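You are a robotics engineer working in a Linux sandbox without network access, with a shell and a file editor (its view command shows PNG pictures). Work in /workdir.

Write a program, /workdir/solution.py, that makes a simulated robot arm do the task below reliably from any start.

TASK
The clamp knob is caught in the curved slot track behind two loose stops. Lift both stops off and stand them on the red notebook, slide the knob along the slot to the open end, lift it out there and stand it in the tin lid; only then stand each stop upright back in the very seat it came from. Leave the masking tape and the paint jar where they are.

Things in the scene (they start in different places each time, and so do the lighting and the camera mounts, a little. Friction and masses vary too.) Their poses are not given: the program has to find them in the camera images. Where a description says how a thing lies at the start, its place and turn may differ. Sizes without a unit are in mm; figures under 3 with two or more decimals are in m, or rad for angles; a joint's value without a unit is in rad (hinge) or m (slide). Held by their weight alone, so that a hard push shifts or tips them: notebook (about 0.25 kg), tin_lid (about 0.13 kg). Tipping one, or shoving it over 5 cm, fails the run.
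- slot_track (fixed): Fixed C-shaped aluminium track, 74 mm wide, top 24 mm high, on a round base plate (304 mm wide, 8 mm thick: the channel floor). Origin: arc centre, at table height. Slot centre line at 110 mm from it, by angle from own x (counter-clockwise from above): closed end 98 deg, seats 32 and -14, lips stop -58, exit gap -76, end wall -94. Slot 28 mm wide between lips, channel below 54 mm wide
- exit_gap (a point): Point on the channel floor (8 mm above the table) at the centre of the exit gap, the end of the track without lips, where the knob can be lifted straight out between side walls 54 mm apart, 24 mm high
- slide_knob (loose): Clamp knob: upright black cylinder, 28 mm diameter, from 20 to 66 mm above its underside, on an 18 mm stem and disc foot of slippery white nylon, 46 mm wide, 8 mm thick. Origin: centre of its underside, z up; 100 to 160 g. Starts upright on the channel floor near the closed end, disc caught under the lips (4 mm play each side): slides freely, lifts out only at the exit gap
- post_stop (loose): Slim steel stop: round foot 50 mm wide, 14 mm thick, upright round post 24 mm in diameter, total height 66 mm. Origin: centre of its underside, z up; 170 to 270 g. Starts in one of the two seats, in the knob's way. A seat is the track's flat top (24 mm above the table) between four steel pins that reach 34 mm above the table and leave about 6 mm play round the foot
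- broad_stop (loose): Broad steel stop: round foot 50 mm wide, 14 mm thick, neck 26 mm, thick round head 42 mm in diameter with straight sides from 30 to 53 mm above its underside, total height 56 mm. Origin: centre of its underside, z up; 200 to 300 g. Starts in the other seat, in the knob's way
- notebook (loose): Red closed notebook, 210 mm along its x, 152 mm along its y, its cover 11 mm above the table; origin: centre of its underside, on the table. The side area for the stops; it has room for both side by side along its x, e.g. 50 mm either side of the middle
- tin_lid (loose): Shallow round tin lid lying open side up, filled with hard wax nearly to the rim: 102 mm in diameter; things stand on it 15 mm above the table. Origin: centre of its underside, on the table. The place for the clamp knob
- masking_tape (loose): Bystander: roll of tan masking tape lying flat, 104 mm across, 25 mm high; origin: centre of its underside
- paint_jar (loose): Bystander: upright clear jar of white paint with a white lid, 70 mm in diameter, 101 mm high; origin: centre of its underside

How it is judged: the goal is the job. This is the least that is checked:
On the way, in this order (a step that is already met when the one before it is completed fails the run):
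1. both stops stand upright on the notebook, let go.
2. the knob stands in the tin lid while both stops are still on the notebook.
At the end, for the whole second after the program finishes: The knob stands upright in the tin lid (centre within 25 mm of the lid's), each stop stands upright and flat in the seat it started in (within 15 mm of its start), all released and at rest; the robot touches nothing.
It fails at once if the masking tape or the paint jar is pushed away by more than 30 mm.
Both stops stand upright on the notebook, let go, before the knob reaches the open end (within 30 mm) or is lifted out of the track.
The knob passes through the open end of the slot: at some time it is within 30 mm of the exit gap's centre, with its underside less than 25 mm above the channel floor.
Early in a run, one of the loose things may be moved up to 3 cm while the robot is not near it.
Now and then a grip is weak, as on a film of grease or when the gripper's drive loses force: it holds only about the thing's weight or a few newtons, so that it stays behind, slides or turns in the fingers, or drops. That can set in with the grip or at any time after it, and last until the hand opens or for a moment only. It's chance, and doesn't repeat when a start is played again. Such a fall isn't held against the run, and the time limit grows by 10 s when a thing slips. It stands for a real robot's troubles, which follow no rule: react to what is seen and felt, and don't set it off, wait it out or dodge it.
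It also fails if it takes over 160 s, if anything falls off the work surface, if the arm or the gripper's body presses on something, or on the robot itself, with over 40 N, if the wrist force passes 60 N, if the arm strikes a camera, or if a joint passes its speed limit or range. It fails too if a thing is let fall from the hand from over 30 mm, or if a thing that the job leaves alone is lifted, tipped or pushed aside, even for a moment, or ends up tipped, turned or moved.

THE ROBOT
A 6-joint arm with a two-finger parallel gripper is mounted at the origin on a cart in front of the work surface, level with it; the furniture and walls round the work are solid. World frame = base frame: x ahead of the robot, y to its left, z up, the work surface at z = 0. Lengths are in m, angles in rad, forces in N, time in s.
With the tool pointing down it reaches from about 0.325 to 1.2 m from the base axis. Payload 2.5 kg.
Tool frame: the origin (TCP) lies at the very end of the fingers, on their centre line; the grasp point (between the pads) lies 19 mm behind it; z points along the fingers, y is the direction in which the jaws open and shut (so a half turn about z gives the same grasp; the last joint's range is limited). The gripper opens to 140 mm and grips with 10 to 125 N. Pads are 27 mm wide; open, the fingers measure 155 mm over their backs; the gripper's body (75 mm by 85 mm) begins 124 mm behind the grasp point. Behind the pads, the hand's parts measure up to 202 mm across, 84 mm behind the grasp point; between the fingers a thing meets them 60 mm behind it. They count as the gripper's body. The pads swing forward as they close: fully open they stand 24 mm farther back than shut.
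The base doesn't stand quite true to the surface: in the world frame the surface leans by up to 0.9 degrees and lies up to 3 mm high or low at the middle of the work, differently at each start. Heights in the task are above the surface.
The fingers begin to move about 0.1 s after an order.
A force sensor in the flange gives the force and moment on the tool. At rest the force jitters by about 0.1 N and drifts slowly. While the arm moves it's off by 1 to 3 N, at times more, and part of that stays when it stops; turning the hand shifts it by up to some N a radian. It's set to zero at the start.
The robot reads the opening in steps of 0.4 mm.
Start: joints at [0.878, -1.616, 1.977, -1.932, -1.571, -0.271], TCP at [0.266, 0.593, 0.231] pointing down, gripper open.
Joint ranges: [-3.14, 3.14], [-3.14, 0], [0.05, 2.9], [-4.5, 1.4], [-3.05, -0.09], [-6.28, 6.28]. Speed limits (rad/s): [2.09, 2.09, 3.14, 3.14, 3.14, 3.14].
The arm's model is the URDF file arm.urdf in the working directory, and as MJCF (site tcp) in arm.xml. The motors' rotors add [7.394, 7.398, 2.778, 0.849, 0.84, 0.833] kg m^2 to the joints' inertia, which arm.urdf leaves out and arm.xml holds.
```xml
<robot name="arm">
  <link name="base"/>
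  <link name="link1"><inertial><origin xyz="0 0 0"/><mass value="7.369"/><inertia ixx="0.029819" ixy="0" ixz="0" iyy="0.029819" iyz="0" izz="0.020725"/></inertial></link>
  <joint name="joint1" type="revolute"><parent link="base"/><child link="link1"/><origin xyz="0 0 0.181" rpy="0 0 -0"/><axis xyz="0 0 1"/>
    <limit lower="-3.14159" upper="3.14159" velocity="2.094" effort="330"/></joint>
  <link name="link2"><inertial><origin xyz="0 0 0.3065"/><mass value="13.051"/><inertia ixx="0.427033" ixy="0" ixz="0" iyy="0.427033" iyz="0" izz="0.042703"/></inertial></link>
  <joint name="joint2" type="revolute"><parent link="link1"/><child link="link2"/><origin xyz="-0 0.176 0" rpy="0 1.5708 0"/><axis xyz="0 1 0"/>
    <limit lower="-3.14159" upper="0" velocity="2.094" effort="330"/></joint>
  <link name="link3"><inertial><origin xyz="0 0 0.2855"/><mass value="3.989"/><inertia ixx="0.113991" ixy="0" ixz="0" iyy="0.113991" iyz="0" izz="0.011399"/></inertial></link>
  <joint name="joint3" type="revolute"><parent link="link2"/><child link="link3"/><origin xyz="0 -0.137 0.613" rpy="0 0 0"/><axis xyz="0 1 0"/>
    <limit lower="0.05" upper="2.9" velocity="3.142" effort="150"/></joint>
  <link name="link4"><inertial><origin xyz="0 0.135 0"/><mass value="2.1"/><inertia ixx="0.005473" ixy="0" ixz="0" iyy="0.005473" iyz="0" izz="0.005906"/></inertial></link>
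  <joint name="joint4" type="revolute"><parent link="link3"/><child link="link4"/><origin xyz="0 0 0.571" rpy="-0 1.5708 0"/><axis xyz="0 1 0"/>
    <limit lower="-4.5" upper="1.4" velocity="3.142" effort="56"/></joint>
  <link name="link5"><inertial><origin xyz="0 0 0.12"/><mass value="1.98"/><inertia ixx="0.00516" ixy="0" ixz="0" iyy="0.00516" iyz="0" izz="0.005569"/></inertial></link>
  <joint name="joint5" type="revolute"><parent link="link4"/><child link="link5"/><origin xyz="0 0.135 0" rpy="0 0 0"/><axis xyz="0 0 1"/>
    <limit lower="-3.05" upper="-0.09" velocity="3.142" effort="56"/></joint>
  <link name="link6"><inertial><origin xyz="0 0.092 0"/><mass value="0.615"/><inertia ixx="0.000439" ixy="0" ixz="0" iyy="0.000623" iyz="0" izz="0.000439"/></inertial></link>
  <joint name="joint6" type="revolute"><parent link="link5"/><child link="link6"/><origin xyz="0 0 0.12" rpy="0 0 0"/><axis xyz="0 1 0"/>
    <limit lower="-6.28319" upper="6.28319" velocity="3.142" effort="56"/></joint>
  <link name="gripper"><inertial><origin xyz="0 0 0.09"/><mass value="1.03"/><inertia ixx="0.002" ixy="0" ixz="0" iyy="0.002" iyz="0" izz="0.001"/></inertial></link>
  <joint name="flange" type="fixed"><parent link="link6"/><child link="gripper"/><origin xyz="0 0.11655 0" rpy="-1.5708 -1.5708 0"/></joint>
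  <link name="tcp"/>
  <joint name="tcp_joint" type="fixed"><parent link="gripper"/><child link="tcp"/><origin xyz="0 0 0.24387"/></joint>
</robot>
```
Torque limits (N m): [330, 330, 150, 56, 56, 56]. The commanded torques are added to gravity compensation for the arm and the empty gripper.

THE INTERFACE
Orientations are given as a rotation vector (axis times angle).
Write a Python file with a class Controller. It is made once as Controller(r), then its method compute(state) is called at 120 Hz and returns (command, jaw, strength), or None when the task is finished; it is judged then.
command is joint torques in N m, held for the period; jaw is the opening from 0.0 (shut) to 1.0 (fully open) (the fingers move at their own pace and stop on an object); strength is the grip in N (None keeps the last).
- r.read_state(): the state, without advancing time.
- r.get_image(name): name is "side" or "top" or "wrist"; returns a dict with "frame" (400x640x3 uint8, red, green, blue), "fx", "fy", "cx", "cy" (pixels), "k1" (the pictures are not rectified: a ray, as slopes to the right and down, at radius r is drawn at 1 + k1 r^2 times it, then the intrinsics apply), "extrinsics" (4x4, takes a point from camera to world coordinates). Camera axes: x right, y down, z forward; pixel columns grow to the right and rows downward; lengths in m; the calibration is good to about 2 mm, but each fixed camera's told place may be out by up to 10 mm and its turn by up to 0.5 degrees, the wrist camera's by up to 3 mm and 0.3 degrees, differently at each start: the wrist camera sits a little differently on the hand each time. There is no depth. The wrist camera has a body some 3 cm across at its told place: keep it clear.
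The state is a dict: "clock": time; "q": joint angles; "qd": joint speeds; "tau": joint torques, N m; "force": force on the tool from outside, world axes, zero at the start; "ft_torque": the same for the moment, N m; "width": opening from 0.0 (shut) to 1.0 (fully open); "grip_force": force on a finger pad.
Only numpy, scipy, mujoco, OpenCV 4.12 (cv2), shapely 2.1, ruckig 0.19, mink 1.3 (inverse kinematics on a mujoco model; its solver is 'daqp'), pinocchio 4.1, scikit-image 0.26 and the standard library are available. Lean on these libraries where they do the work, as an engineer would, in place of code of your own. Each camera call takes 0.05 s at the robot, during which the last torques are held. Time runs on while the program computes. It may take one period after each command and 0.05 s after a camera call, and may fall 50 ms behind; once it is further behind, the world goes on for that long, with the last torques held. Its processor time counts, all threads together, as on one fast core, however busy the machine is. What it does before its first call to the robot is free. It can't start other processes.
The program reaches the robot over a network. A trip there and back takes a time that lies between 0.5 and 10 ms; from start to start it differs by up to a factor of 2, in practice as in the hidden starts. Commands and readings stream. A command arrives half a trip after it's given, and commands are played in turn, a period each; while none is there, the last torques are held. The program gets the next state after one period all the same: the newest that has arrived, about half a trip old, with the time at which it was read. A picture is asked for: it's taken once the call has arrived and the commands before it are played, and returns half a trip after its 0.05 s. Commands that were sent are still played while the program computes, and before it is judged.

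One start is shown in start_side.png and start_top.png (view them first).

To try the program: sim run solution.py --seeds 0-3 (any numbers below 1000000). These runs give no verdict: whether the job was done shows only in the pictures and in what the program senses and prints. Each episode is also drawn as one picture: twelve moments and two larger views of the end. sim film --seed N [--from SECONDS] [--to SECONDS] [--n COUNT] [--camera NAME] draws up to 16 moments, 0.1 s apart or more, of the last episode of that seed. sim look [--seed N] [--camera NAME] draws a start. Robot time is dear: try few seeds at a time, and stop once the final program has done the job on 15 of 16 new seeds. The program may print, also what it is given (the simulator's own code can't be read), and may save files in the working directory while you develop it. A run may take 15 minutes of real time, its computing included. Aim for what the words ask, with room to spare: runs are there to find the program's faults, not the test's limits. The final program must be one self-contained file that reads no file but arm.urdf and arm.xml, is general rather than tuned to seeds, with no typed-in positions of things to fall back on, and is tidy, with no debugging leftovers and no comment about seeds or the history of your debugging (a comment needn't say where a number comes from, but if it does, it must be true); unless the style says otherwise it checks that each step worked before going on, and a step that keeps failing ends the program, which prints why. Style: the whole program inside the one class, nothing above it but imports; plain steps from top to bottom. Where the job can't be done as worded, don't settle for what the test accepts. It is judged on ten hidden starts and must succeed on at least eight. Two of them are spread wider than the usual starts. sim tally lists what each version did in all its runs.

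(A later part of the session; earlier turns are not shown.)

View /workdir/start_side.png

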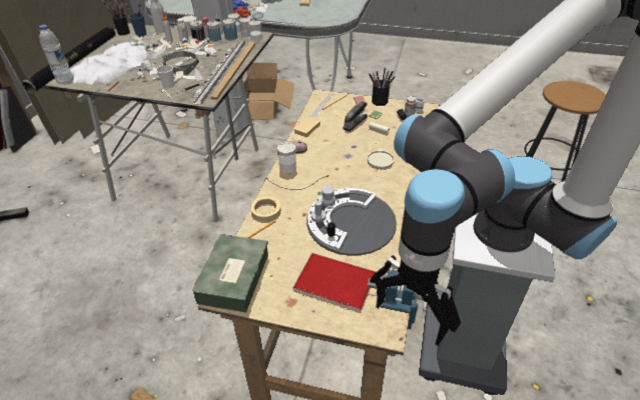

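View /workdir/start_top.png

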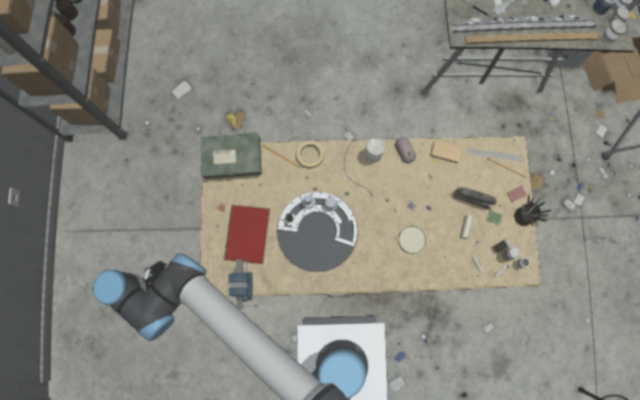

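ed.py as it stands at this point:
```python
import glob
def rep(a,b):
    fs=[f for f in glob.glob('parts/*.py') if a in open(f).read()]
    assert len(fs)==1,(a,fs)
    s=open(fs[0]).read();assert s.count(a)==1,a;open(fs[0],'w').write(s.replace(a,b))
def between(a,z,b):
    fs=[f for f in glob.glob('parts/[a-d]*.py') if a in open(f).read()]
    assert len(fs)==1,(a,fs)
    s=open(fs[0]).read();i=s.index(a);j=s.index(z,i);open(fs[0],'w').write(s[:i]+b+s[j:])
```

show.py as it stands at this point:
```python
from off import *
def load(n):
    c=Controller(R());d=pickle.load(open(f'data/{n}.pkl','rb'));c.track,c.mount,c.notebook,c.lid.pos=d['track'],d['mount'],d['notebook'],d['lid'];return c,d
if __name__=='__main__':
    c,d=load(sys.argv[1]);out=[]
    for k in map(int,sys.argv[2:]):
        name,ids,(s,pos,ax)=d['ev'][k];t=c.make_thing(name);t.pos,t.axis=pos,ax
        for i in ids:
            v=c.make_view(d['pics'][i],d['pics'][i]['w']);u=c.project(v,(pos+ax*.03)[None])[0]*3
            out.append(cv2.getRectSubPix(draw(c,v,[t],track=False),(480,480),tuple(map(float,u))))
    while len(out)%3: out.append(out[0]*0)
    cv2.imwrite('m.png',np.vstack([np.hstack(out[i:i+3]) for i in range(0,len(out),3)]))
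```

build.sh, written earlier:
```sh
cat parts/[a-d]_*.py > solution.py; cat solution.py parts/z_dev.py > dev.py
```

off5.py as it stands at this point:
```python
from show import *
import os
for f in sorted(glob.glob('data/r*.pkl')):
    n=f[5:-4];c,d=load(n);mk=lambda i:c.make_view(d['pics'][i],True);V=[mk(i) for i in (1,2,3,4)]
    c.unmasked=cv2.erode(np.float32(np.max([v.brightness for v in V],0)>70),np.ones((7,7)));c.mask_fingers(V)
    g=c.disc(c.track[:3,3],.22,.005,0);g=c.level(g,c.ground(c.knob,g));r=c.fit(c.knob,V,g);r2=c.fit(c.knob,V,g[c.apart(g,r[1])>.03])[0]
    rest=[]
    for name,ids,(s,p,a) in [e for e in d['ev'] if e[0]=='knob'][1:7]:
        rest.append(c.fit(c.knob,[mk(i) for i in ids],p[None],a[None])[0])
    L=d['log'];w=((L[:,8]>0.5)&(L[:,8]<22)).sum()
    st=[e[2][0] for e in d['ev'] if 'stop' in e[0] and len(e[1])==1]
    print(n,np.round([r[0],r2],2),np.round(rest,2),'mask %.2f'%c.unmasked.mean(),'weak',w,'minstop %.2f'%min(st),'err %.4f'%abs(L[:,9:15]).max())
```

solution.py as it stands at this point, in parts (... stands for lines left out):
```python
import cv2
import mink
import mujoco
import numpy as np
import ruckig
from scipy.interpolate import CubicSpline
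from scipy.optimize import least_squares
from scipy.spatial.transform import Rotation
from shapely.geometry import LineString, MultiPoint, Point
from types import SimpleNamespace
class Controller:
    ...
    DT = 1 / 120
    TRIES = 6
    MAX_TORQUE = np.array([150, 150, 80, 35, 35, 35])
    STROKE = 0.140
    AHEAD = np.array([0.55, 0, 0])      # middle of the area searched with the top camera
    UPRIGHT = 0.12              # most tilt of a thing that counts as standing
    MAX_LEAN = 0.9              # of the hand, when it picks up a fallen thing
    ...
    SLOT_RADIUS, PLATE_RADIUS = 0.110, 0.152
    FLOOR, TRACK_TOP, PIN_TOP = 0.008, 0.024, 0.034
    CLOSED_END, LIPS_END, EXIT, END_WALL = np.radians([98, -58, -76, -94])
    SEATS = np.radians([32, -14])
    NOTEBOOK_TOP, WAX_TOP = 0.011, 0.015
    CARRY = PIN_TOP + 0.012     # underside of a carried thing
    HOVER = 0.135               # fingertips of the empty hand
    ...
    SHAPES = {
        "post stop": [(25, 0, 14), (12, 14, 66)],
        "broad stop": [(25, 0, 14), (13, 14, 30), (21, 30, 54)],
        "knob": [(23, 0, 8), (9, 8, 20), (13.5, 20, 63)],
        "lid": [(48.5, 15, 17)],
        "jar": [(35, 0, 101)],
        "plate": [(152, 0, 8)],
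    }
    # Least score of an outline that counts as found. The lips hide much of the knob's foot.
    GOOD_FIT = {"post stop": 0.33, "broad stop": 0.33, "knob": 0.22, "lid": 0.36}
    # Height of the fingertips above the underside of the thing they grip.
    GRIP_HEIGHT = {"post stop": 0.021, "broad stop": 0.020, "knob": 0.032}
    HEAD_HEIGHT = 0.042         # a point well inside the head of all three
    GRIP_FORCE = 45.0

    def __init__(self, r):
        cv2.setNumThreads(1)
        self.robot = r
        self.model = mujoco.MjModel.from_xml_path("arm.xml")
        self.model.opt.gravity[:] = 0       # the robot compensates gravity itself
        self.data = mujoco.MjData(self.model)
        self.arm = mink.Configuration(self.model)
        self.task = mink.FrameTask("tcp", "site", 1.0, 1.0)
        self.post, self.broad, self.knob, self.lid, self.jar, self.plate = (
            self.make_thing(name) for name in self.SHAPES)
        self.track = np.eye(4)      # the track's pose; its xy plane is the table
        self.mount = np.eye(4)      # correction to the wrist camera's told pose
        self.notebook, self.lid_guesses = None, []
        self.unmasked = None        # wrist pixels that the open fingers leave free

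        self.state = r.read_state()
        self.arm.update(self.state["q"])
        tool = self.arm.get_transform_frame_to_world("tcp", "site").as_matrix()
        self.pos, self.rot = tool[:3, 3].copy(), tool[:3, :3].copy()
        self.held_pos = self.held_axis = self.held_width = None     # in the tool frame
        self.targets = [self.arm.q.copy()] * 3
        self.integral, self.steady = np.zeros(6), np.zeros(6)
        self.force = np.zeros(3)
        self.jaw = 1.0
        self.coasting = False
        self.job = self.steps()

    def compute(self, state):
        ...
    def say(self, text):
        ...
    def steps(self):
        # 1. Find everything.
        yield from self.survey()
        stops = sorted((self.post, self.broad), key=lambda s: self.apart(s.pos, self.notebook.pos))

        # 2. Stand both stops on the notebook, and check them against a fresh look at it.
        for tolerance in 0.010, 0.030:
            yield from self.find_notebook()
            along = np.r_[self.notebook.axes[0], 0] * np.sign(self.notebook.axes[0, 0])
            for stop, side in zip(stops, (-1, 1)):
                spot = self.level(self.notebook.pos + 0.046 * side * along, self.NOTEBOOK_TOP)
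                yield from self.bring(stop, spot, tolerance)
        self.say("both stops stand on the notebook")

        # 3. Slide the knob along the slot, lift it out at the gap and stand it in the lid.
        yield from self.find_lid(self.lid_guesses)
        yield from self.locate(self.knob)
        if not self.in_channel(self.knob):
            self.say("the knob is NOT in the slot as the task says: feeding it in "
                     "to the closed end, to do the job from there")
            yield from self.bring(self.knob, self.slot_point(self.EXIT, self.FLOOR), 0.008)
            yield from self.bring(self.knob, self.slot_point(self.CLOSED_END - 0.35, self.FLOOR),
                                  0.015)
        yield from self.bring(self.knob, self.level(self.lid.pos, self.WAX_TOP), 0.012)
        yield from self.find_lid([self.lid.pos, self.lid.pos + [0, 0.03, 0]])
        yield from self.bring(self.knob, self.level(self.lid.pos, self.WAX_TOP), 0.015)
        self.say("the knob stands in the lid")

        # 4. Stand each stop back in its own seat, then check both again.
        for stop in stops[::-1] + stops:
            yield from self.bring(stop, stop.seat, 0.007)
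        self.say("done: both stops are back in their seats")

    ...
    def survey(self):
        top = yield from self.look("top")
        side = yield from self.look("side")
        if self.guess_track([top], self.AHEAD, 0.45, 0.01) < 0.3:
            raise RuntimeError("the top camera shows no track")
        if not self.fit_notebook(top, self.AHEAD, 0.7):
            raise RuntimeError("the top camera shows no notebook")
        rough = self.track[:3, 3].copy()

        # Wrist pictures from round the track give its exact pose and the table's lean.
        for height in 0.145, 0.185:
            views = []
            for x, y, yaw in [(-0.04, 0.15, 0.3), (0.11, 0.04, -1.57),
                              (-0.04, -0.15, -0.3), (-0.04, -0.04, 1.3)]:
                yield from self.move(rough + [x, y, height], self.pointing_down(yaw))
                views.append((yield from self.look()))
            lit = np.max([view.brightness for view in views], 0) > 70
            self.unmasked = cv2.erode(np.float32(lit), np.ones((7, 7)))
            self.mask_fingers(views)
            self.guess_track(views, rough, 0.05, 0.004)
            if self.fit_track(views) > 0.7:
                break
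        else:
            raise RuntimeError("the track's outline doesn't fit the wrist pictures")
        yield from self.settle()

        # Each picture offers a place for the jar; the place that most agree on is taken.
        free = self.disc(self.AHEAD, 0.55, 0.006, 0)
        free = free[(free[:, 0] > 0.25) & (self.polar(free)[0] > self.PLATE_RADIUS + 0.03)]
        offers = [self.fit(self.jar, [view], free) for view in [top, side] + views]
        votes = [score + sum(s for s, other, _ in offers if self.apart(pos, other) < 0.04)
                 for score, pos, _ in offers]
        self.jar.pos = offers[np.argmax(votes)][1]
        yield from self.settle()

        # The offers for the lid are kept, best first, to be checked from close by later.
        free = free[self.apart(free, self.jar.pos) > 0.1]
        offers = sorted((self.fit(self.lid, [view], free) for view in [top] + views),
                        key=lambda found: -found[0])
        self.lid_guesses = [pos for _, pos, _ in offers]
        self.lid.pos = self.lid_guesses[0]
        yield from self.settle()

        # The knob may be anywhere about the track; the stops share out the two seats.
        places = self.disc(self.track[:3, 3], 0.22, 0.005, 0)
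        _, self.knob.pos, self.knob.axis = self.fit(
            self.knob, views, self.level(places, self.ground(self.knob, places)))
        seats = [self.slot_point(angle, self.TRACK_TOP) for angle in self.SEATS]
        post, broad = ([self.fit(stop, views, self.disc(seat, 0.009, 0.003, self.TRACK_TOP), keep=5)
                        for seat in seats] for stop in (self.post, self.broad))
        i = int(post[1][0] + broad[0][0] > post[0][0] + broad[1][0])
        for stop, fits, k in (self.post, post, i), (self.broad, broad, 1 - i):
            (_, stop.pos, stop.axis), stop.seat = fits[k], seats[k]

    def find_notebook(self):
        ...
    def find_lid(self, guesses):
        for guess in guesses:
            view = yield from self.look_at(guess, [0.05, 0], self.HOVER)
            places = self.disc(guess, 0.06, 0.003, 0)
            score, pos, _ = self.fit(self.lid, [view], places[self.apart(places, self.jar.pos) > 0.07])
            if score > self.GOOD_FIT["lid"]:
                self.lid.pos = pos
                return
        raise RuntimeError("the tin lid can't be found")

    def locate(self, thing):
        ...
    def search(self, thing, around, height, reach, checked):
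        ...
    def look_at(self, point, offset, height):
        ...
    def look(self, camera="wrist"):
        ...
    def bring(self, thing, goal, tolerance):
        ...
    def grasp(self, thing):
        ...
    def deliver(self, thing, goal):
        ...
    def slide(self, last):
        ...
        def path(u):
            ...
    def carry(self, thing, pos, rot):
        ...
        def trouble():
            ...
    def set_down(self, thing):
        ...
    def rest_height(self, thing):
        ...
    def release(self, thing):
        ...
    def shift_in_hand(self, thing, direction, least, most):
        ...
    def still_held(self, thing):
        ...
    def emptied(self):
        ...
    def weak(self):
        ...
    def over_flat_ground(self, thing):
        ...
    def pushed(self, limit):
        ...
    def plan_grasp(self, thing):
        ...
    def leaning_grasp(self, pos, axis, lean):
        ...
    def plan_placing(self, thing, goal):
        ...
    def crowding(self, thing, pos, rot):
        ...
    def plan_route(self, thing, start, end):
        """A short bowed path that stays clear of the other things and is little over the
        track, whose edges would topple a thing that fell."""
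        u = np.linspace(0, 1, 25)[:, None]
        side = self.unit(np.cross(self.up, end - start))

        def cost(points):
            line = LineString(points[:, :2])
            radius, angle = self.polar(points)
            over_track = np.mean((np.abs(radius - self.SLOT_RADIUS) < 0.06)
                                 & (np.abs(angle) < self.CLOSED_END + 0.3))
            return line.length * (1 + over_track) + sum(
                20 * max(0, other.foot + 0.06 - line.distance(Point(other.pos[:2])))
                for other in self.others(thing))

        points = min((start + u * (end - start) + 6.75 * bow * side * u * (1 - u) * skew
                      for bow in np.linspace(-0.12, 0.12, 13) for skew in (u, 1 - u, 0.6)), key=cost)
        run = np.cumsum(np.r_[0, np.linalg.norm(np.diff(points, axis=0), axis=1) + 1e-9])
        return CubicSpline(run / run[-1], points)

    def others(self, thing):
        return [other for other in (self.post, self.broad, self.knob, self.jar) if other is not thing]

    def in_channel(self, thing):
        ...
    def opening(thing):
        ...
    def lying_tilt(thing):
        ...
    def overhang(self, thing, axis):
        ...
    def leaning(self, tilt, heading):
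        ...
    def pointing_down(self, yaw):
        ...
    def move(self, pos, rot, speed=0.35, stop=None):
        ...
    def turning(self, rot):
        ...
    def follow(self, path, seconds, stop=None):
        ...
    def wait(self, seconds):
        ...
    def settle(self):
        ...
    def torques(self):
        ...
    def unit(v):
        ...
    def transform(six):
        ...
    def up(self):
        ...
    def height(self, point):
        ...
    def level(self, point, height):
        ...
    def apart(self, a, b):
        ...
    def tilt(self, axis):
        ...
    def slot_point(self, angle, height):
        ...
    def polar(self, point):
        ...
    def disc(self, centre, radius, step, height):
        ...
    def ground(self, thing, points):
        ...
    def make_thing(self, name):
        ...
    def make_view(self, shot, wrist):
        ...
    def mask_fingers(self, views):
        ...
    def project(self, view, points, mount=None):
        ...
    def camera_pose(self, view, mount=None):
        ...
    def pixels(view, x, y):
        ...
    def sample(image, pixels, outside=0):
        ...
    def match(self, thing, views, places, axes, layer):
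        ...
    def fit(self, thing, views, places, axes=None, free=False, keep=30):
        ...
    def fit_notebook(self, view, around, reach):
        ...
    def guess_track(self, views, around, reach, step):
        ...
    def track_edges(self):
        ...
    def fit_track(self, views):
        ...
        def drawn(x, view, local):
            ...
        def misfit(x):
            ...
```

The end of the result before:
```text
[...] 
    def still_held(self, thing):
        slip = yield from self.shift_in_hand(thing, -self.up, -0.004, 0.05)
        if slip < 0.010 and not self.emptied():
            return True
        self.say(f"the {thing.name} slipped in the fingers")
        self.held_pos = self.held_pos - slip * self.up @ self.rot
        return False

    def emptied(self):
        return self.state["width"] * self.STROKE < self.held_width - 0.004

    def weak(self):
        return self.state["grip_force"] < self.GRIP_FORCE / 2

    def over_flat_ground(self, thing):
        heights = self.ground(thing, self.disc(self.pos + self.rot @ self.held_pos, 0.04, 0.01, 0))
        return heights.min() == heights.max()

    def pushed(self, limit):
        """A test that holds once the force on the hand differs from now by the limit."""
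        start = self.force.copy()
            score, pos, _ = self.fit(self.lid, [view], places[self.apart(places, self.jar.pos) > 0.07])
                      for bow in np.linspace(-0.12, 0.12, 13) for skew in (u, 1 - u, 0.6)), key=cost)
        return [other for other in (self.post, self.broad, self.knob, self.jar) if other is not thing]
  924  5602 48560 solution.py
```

```bash
cd /workdir; python - <<'E'
from ed import *
between("        # Each picture offers a place for the jar","        # The knob may be",'''        # Each picture offers a place for the lid; these are checked from close by later.
        free = self.disc(self.AHEAD, 0.55, 0.006, 0)
        free = free[(free[:, 0] > 0.25) & (self.polar(free)[0] > self.PLATE_RADIUS + 0.03)]
        offers = sorted((self.fit(self.lid, [view], free) for view in [top] + views),
                        key=lambda found: -found[0])
        self.lid_guesses = [pos for _, pos, _ in offers]
        self.lid.pos = self.lid_guesses[0]
        yield from self.settle()

        # The jar, which is only to be avoided, is where most pictures agree that it is.
        free = free[self.apart(free, self.lid.pos) > 0.1]
        offers = [self.fit(self.jar, [view], free) for view in [top, side] + views]
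        votes = [score + sum(s for s, other, _ in offers if self.apart(pos, other) < 0.04)
                 for score, pos, _ in offers]
        self.jar.pos = offers[np.argmax(votes)][1]
        yield from self.settle()

''')
rep('''            places = self.disc(guess, 0.06, 0.003, 0)
            score, pos, _ = self.fit(self.lid, [view], places[self.apart(places, self.jar.pos) > 0.07])
''','''            score, pos, _ = self.fit(self.lid, [view], self.disc(guess, 0.07, 0.003, 0))
''')
rep('"lid": 0.36}','"lid": 0.45}')
rep('''self.find_lid([self.lid.pos, self.lid.pos + [0, 0.03, 0]])''','''self.find_lid([self.lid.pos + [0, y, 0] for y in (0, 0.04, -0.04)])''')
rep('''        points = min((start + u * (end - start) + 6.75 * bow * side * u * (1 - u) * skew
                      for bow in np.linspace(-0.12, 0.12, 13) for skew in (u, 1 - u, 0.6)), key=cost)
''','''        routes = [start + u * (end - start) + 6.75 * bow * side * u * (1 - u) * skew
                  for bow in np.linspace(-0.12, 0.12, 13) for skew in (u, 1 - u, 0.6)]
        points = min(routes, key=cost)
''')
rep('''[other for other in (self.post, self.broad, self.knob, self.jar) if other is not thing]''','''[t for t in (self.post, self.broad, self.knob, self.jar) if t is not thing]''')
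rep('''        self.held_pos = self.held_axis = self.held_width = None     # in the tool frame
''','''        self.held_pos = self.held_axis = None       # of the gripped thing, in the tool frame
        self.held_width = None
''')
rep('''"the knob is NOT in the slot as the task says: feeding it in "
                     "to the closed end, to do the job from there"''','''"unlike the task's wording, the knob stands outside the slot: "
                     "feeding it in to the closed end, to do the job from there"''')
E
sh build.sh; cat > off7.py <<'E'
from show import *
for f in sorted(glob.glob('data/r*.pkl')):
    n=f[5:-4];c,d=load(n);k=2 if not d['pics'][1]['w'] else 1;A=[c.make_view(p,p['w']) for p in d['pics'][:k+4]];V=A[k:]
    c.unmasked=cv2.erode(np.float32(np.max([v.brightness for v in V],0)>70),np.ones((7,7)));c.mask_fingers(V)
    free=c.disc(c.AHEAD,.55,.006,0);free=free[(free[:,0]>.25)&(c.polar(free)[0]>.182)]
    o=sorted((c.fit(c.lid,[v],free) for v in A[:1]+V),key=lambda f:-f[0]);free=free[c.apart(free,o[0][1])>.1]
    j=[c.fit(c.jar,[v],free) for v in A];vo=[s+sum(t for t,q,_ in j if c.apart(p,q)<.04) for s,p,_ in j]
    print(n,[(round(float(s),2),int(c.apart(p,d['lid'])*1e3)) for s,p,_ in o[:3]],'jar',j[np.argmax(vo)][1][:2],'close',[round(float(e[2][0]),2) for e in d['ev'] if e[0]=='lid' and e[1][0]>6][:2])
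c,d=load('r36293');cv2.imwrite('m.png',np.vstack([np.hstack([d['pics'][i]['frame'][...,::-1] for i in r]) for r in ((1,2),(3,5))]))
E
python off7.py
```

View /workdir/m.png

```text
r13184 [(0.61, 30), (0.6, 14), (0.18, 674)] jar [ 0.7534 -0.0793] close [0.61]
r18532 [(0.64, 4), (0.53, 19), (0.41, 410)] jar [ 0.7362 -0.0468] close [0.62, 0.63]
r1980 [(0.61, 5), (0.57, 4), (0.37, 6)] jar [ 0.7636 -0.1304] close [0.61, 0.59]
r21088 [(0.61, 3), (0.59, 24), (0.16, 458)] jar [ 0.7947 -0.1343] close [0.55, 0.55]
r23475 [(0.54, 18), (0.51, 16), (0.25, 6)] jar [ 0.7507 -0.1401] close [0.61, 0.6]
r24456 [(0.64, 0), (0.48, 27), (0.17, 616)] jar [ 0.7663 -0.1249] close []
r2498 [(0.67, 0), (0.51, 10), (0.51, 20)] jar [ 0.8078 -0.1104] close []
r26597 [(0.59, 497), (0.48, 517), (0.26, 111)] jar [ 0.7517 -0.1269] close [0.54, 0.22]
r3103 [(0.59, 0), (0.39, 33), (0.33, 351)] jar [ 0.7867 -0.1337] close [0.59, 0.52]
r3292 [(0.61, 4), (0.6, 30), (0.25, 15)] jar [ 0.7705 -0.1434] close [0.57, 0.6]
r34647 [(0.53, 2), (0.5, 5), (0.49, 16)] jar [ 0.7582 -0.1478] close [0.61, 0.58]
r35293 [(0.58, 9), (0.55, 1), (0.34, 319)] jar [ 0.7694 -0.1603] close [0.6, 0.57]
r35836 [(0.53, 0), (0.39, 598), (0.33, 4)] jar [ 0.7762 -0.0673] close [0.56, 0.51]
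r36293 [(0.59, 311), (0.43, 296), (0.3, 313)] jar [0.3236 0.3577] close [0.02, 0.13]
r3655 [(0.56, 25), (0.47, 3), (0.2, 643)] jar [ 0.7478 -0.0859] close [0.59, 0.57]
r37314 [(0.48, 12), (0.37, 3), (0.28, 5)] jar [ 0.743  -0.1293] close [0.59, 0.58]
r38588 [(0.62, 0), (0.6, 9), (0.35, 324)] jar [ 0.7922 -0.1441] close []
r4343 [(0.64, 22), (0.52, 23), (0.28, 18)] jar [ 0.7745 -0.1654] close [0.56, 0.59]
r46216 [(0.6, 4), (0.53, 9), (0.3, 436)] jar [ 0.7462 -0.1139] close [0.63, 0.63]
r50457 [(0.47, 5), (0.4, 12), (0.35, 683)] jar [ 0.7477 -0.1606] close [0.59, 0.59]
r51630 [(0.52, 12), (0.47, 3), (0.16, 619)] jar [ 0.7772 -0.177 ] close [0.6, 0.59]
r51979 [(0.64, 1), (0.63, 5), (0.61, 36)] jar [ 0.7641 -0.1374] close [0.57, 0.57]
r52392 [(0.58, 4), (0.52, 15), (0.3, 23)] jar [ 0.7797 -0.1323] close [0.6, 0.54]
r62333 [(0.64, 4), (0.58, 10), (0.38, 364)] jar [ 0.7762 -0.166 ] close [0.59]
r69999 [(0.61, 0), (0.57, 21), (0.38, 602)] jar [ 0.7594 -0.1738] close []
r76205 [(0.62, 28), (0.56, 24), (0.19, 638)] jar [ 0.7843 -0.1757] close [0.56, 0.33]
r78264 [(0.61, 0), (0.56, 11), (0.26, 12)] jar [ 0.7531 -0.1259] close []
r80133 [(0.59, 0), (0.59, 5), (0.47, 4)] jar [ 0.7573 -0.0757] close []
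r80544 [(0.63, 367), (0.52, 376), (0.19, 258)] jar [ 0.7701 -0.0892] close [0.55, 0.14]
r87062 [(0.55, 322), (0.44, 340), (0.18, 159)] jar [ 0.7862 -0.0994] close [0.08, 0.39]
r9469 [(0.54, 20), (0.48, 4), (0.29, 216)] jar [ 0.7738 -0.0835] close [0.62]
r97935 [(0.62, 13), (0.58, 4), (0.37, 22)] jar [ 0.7901 -0.11  ] close [0.59, 0.61]
```

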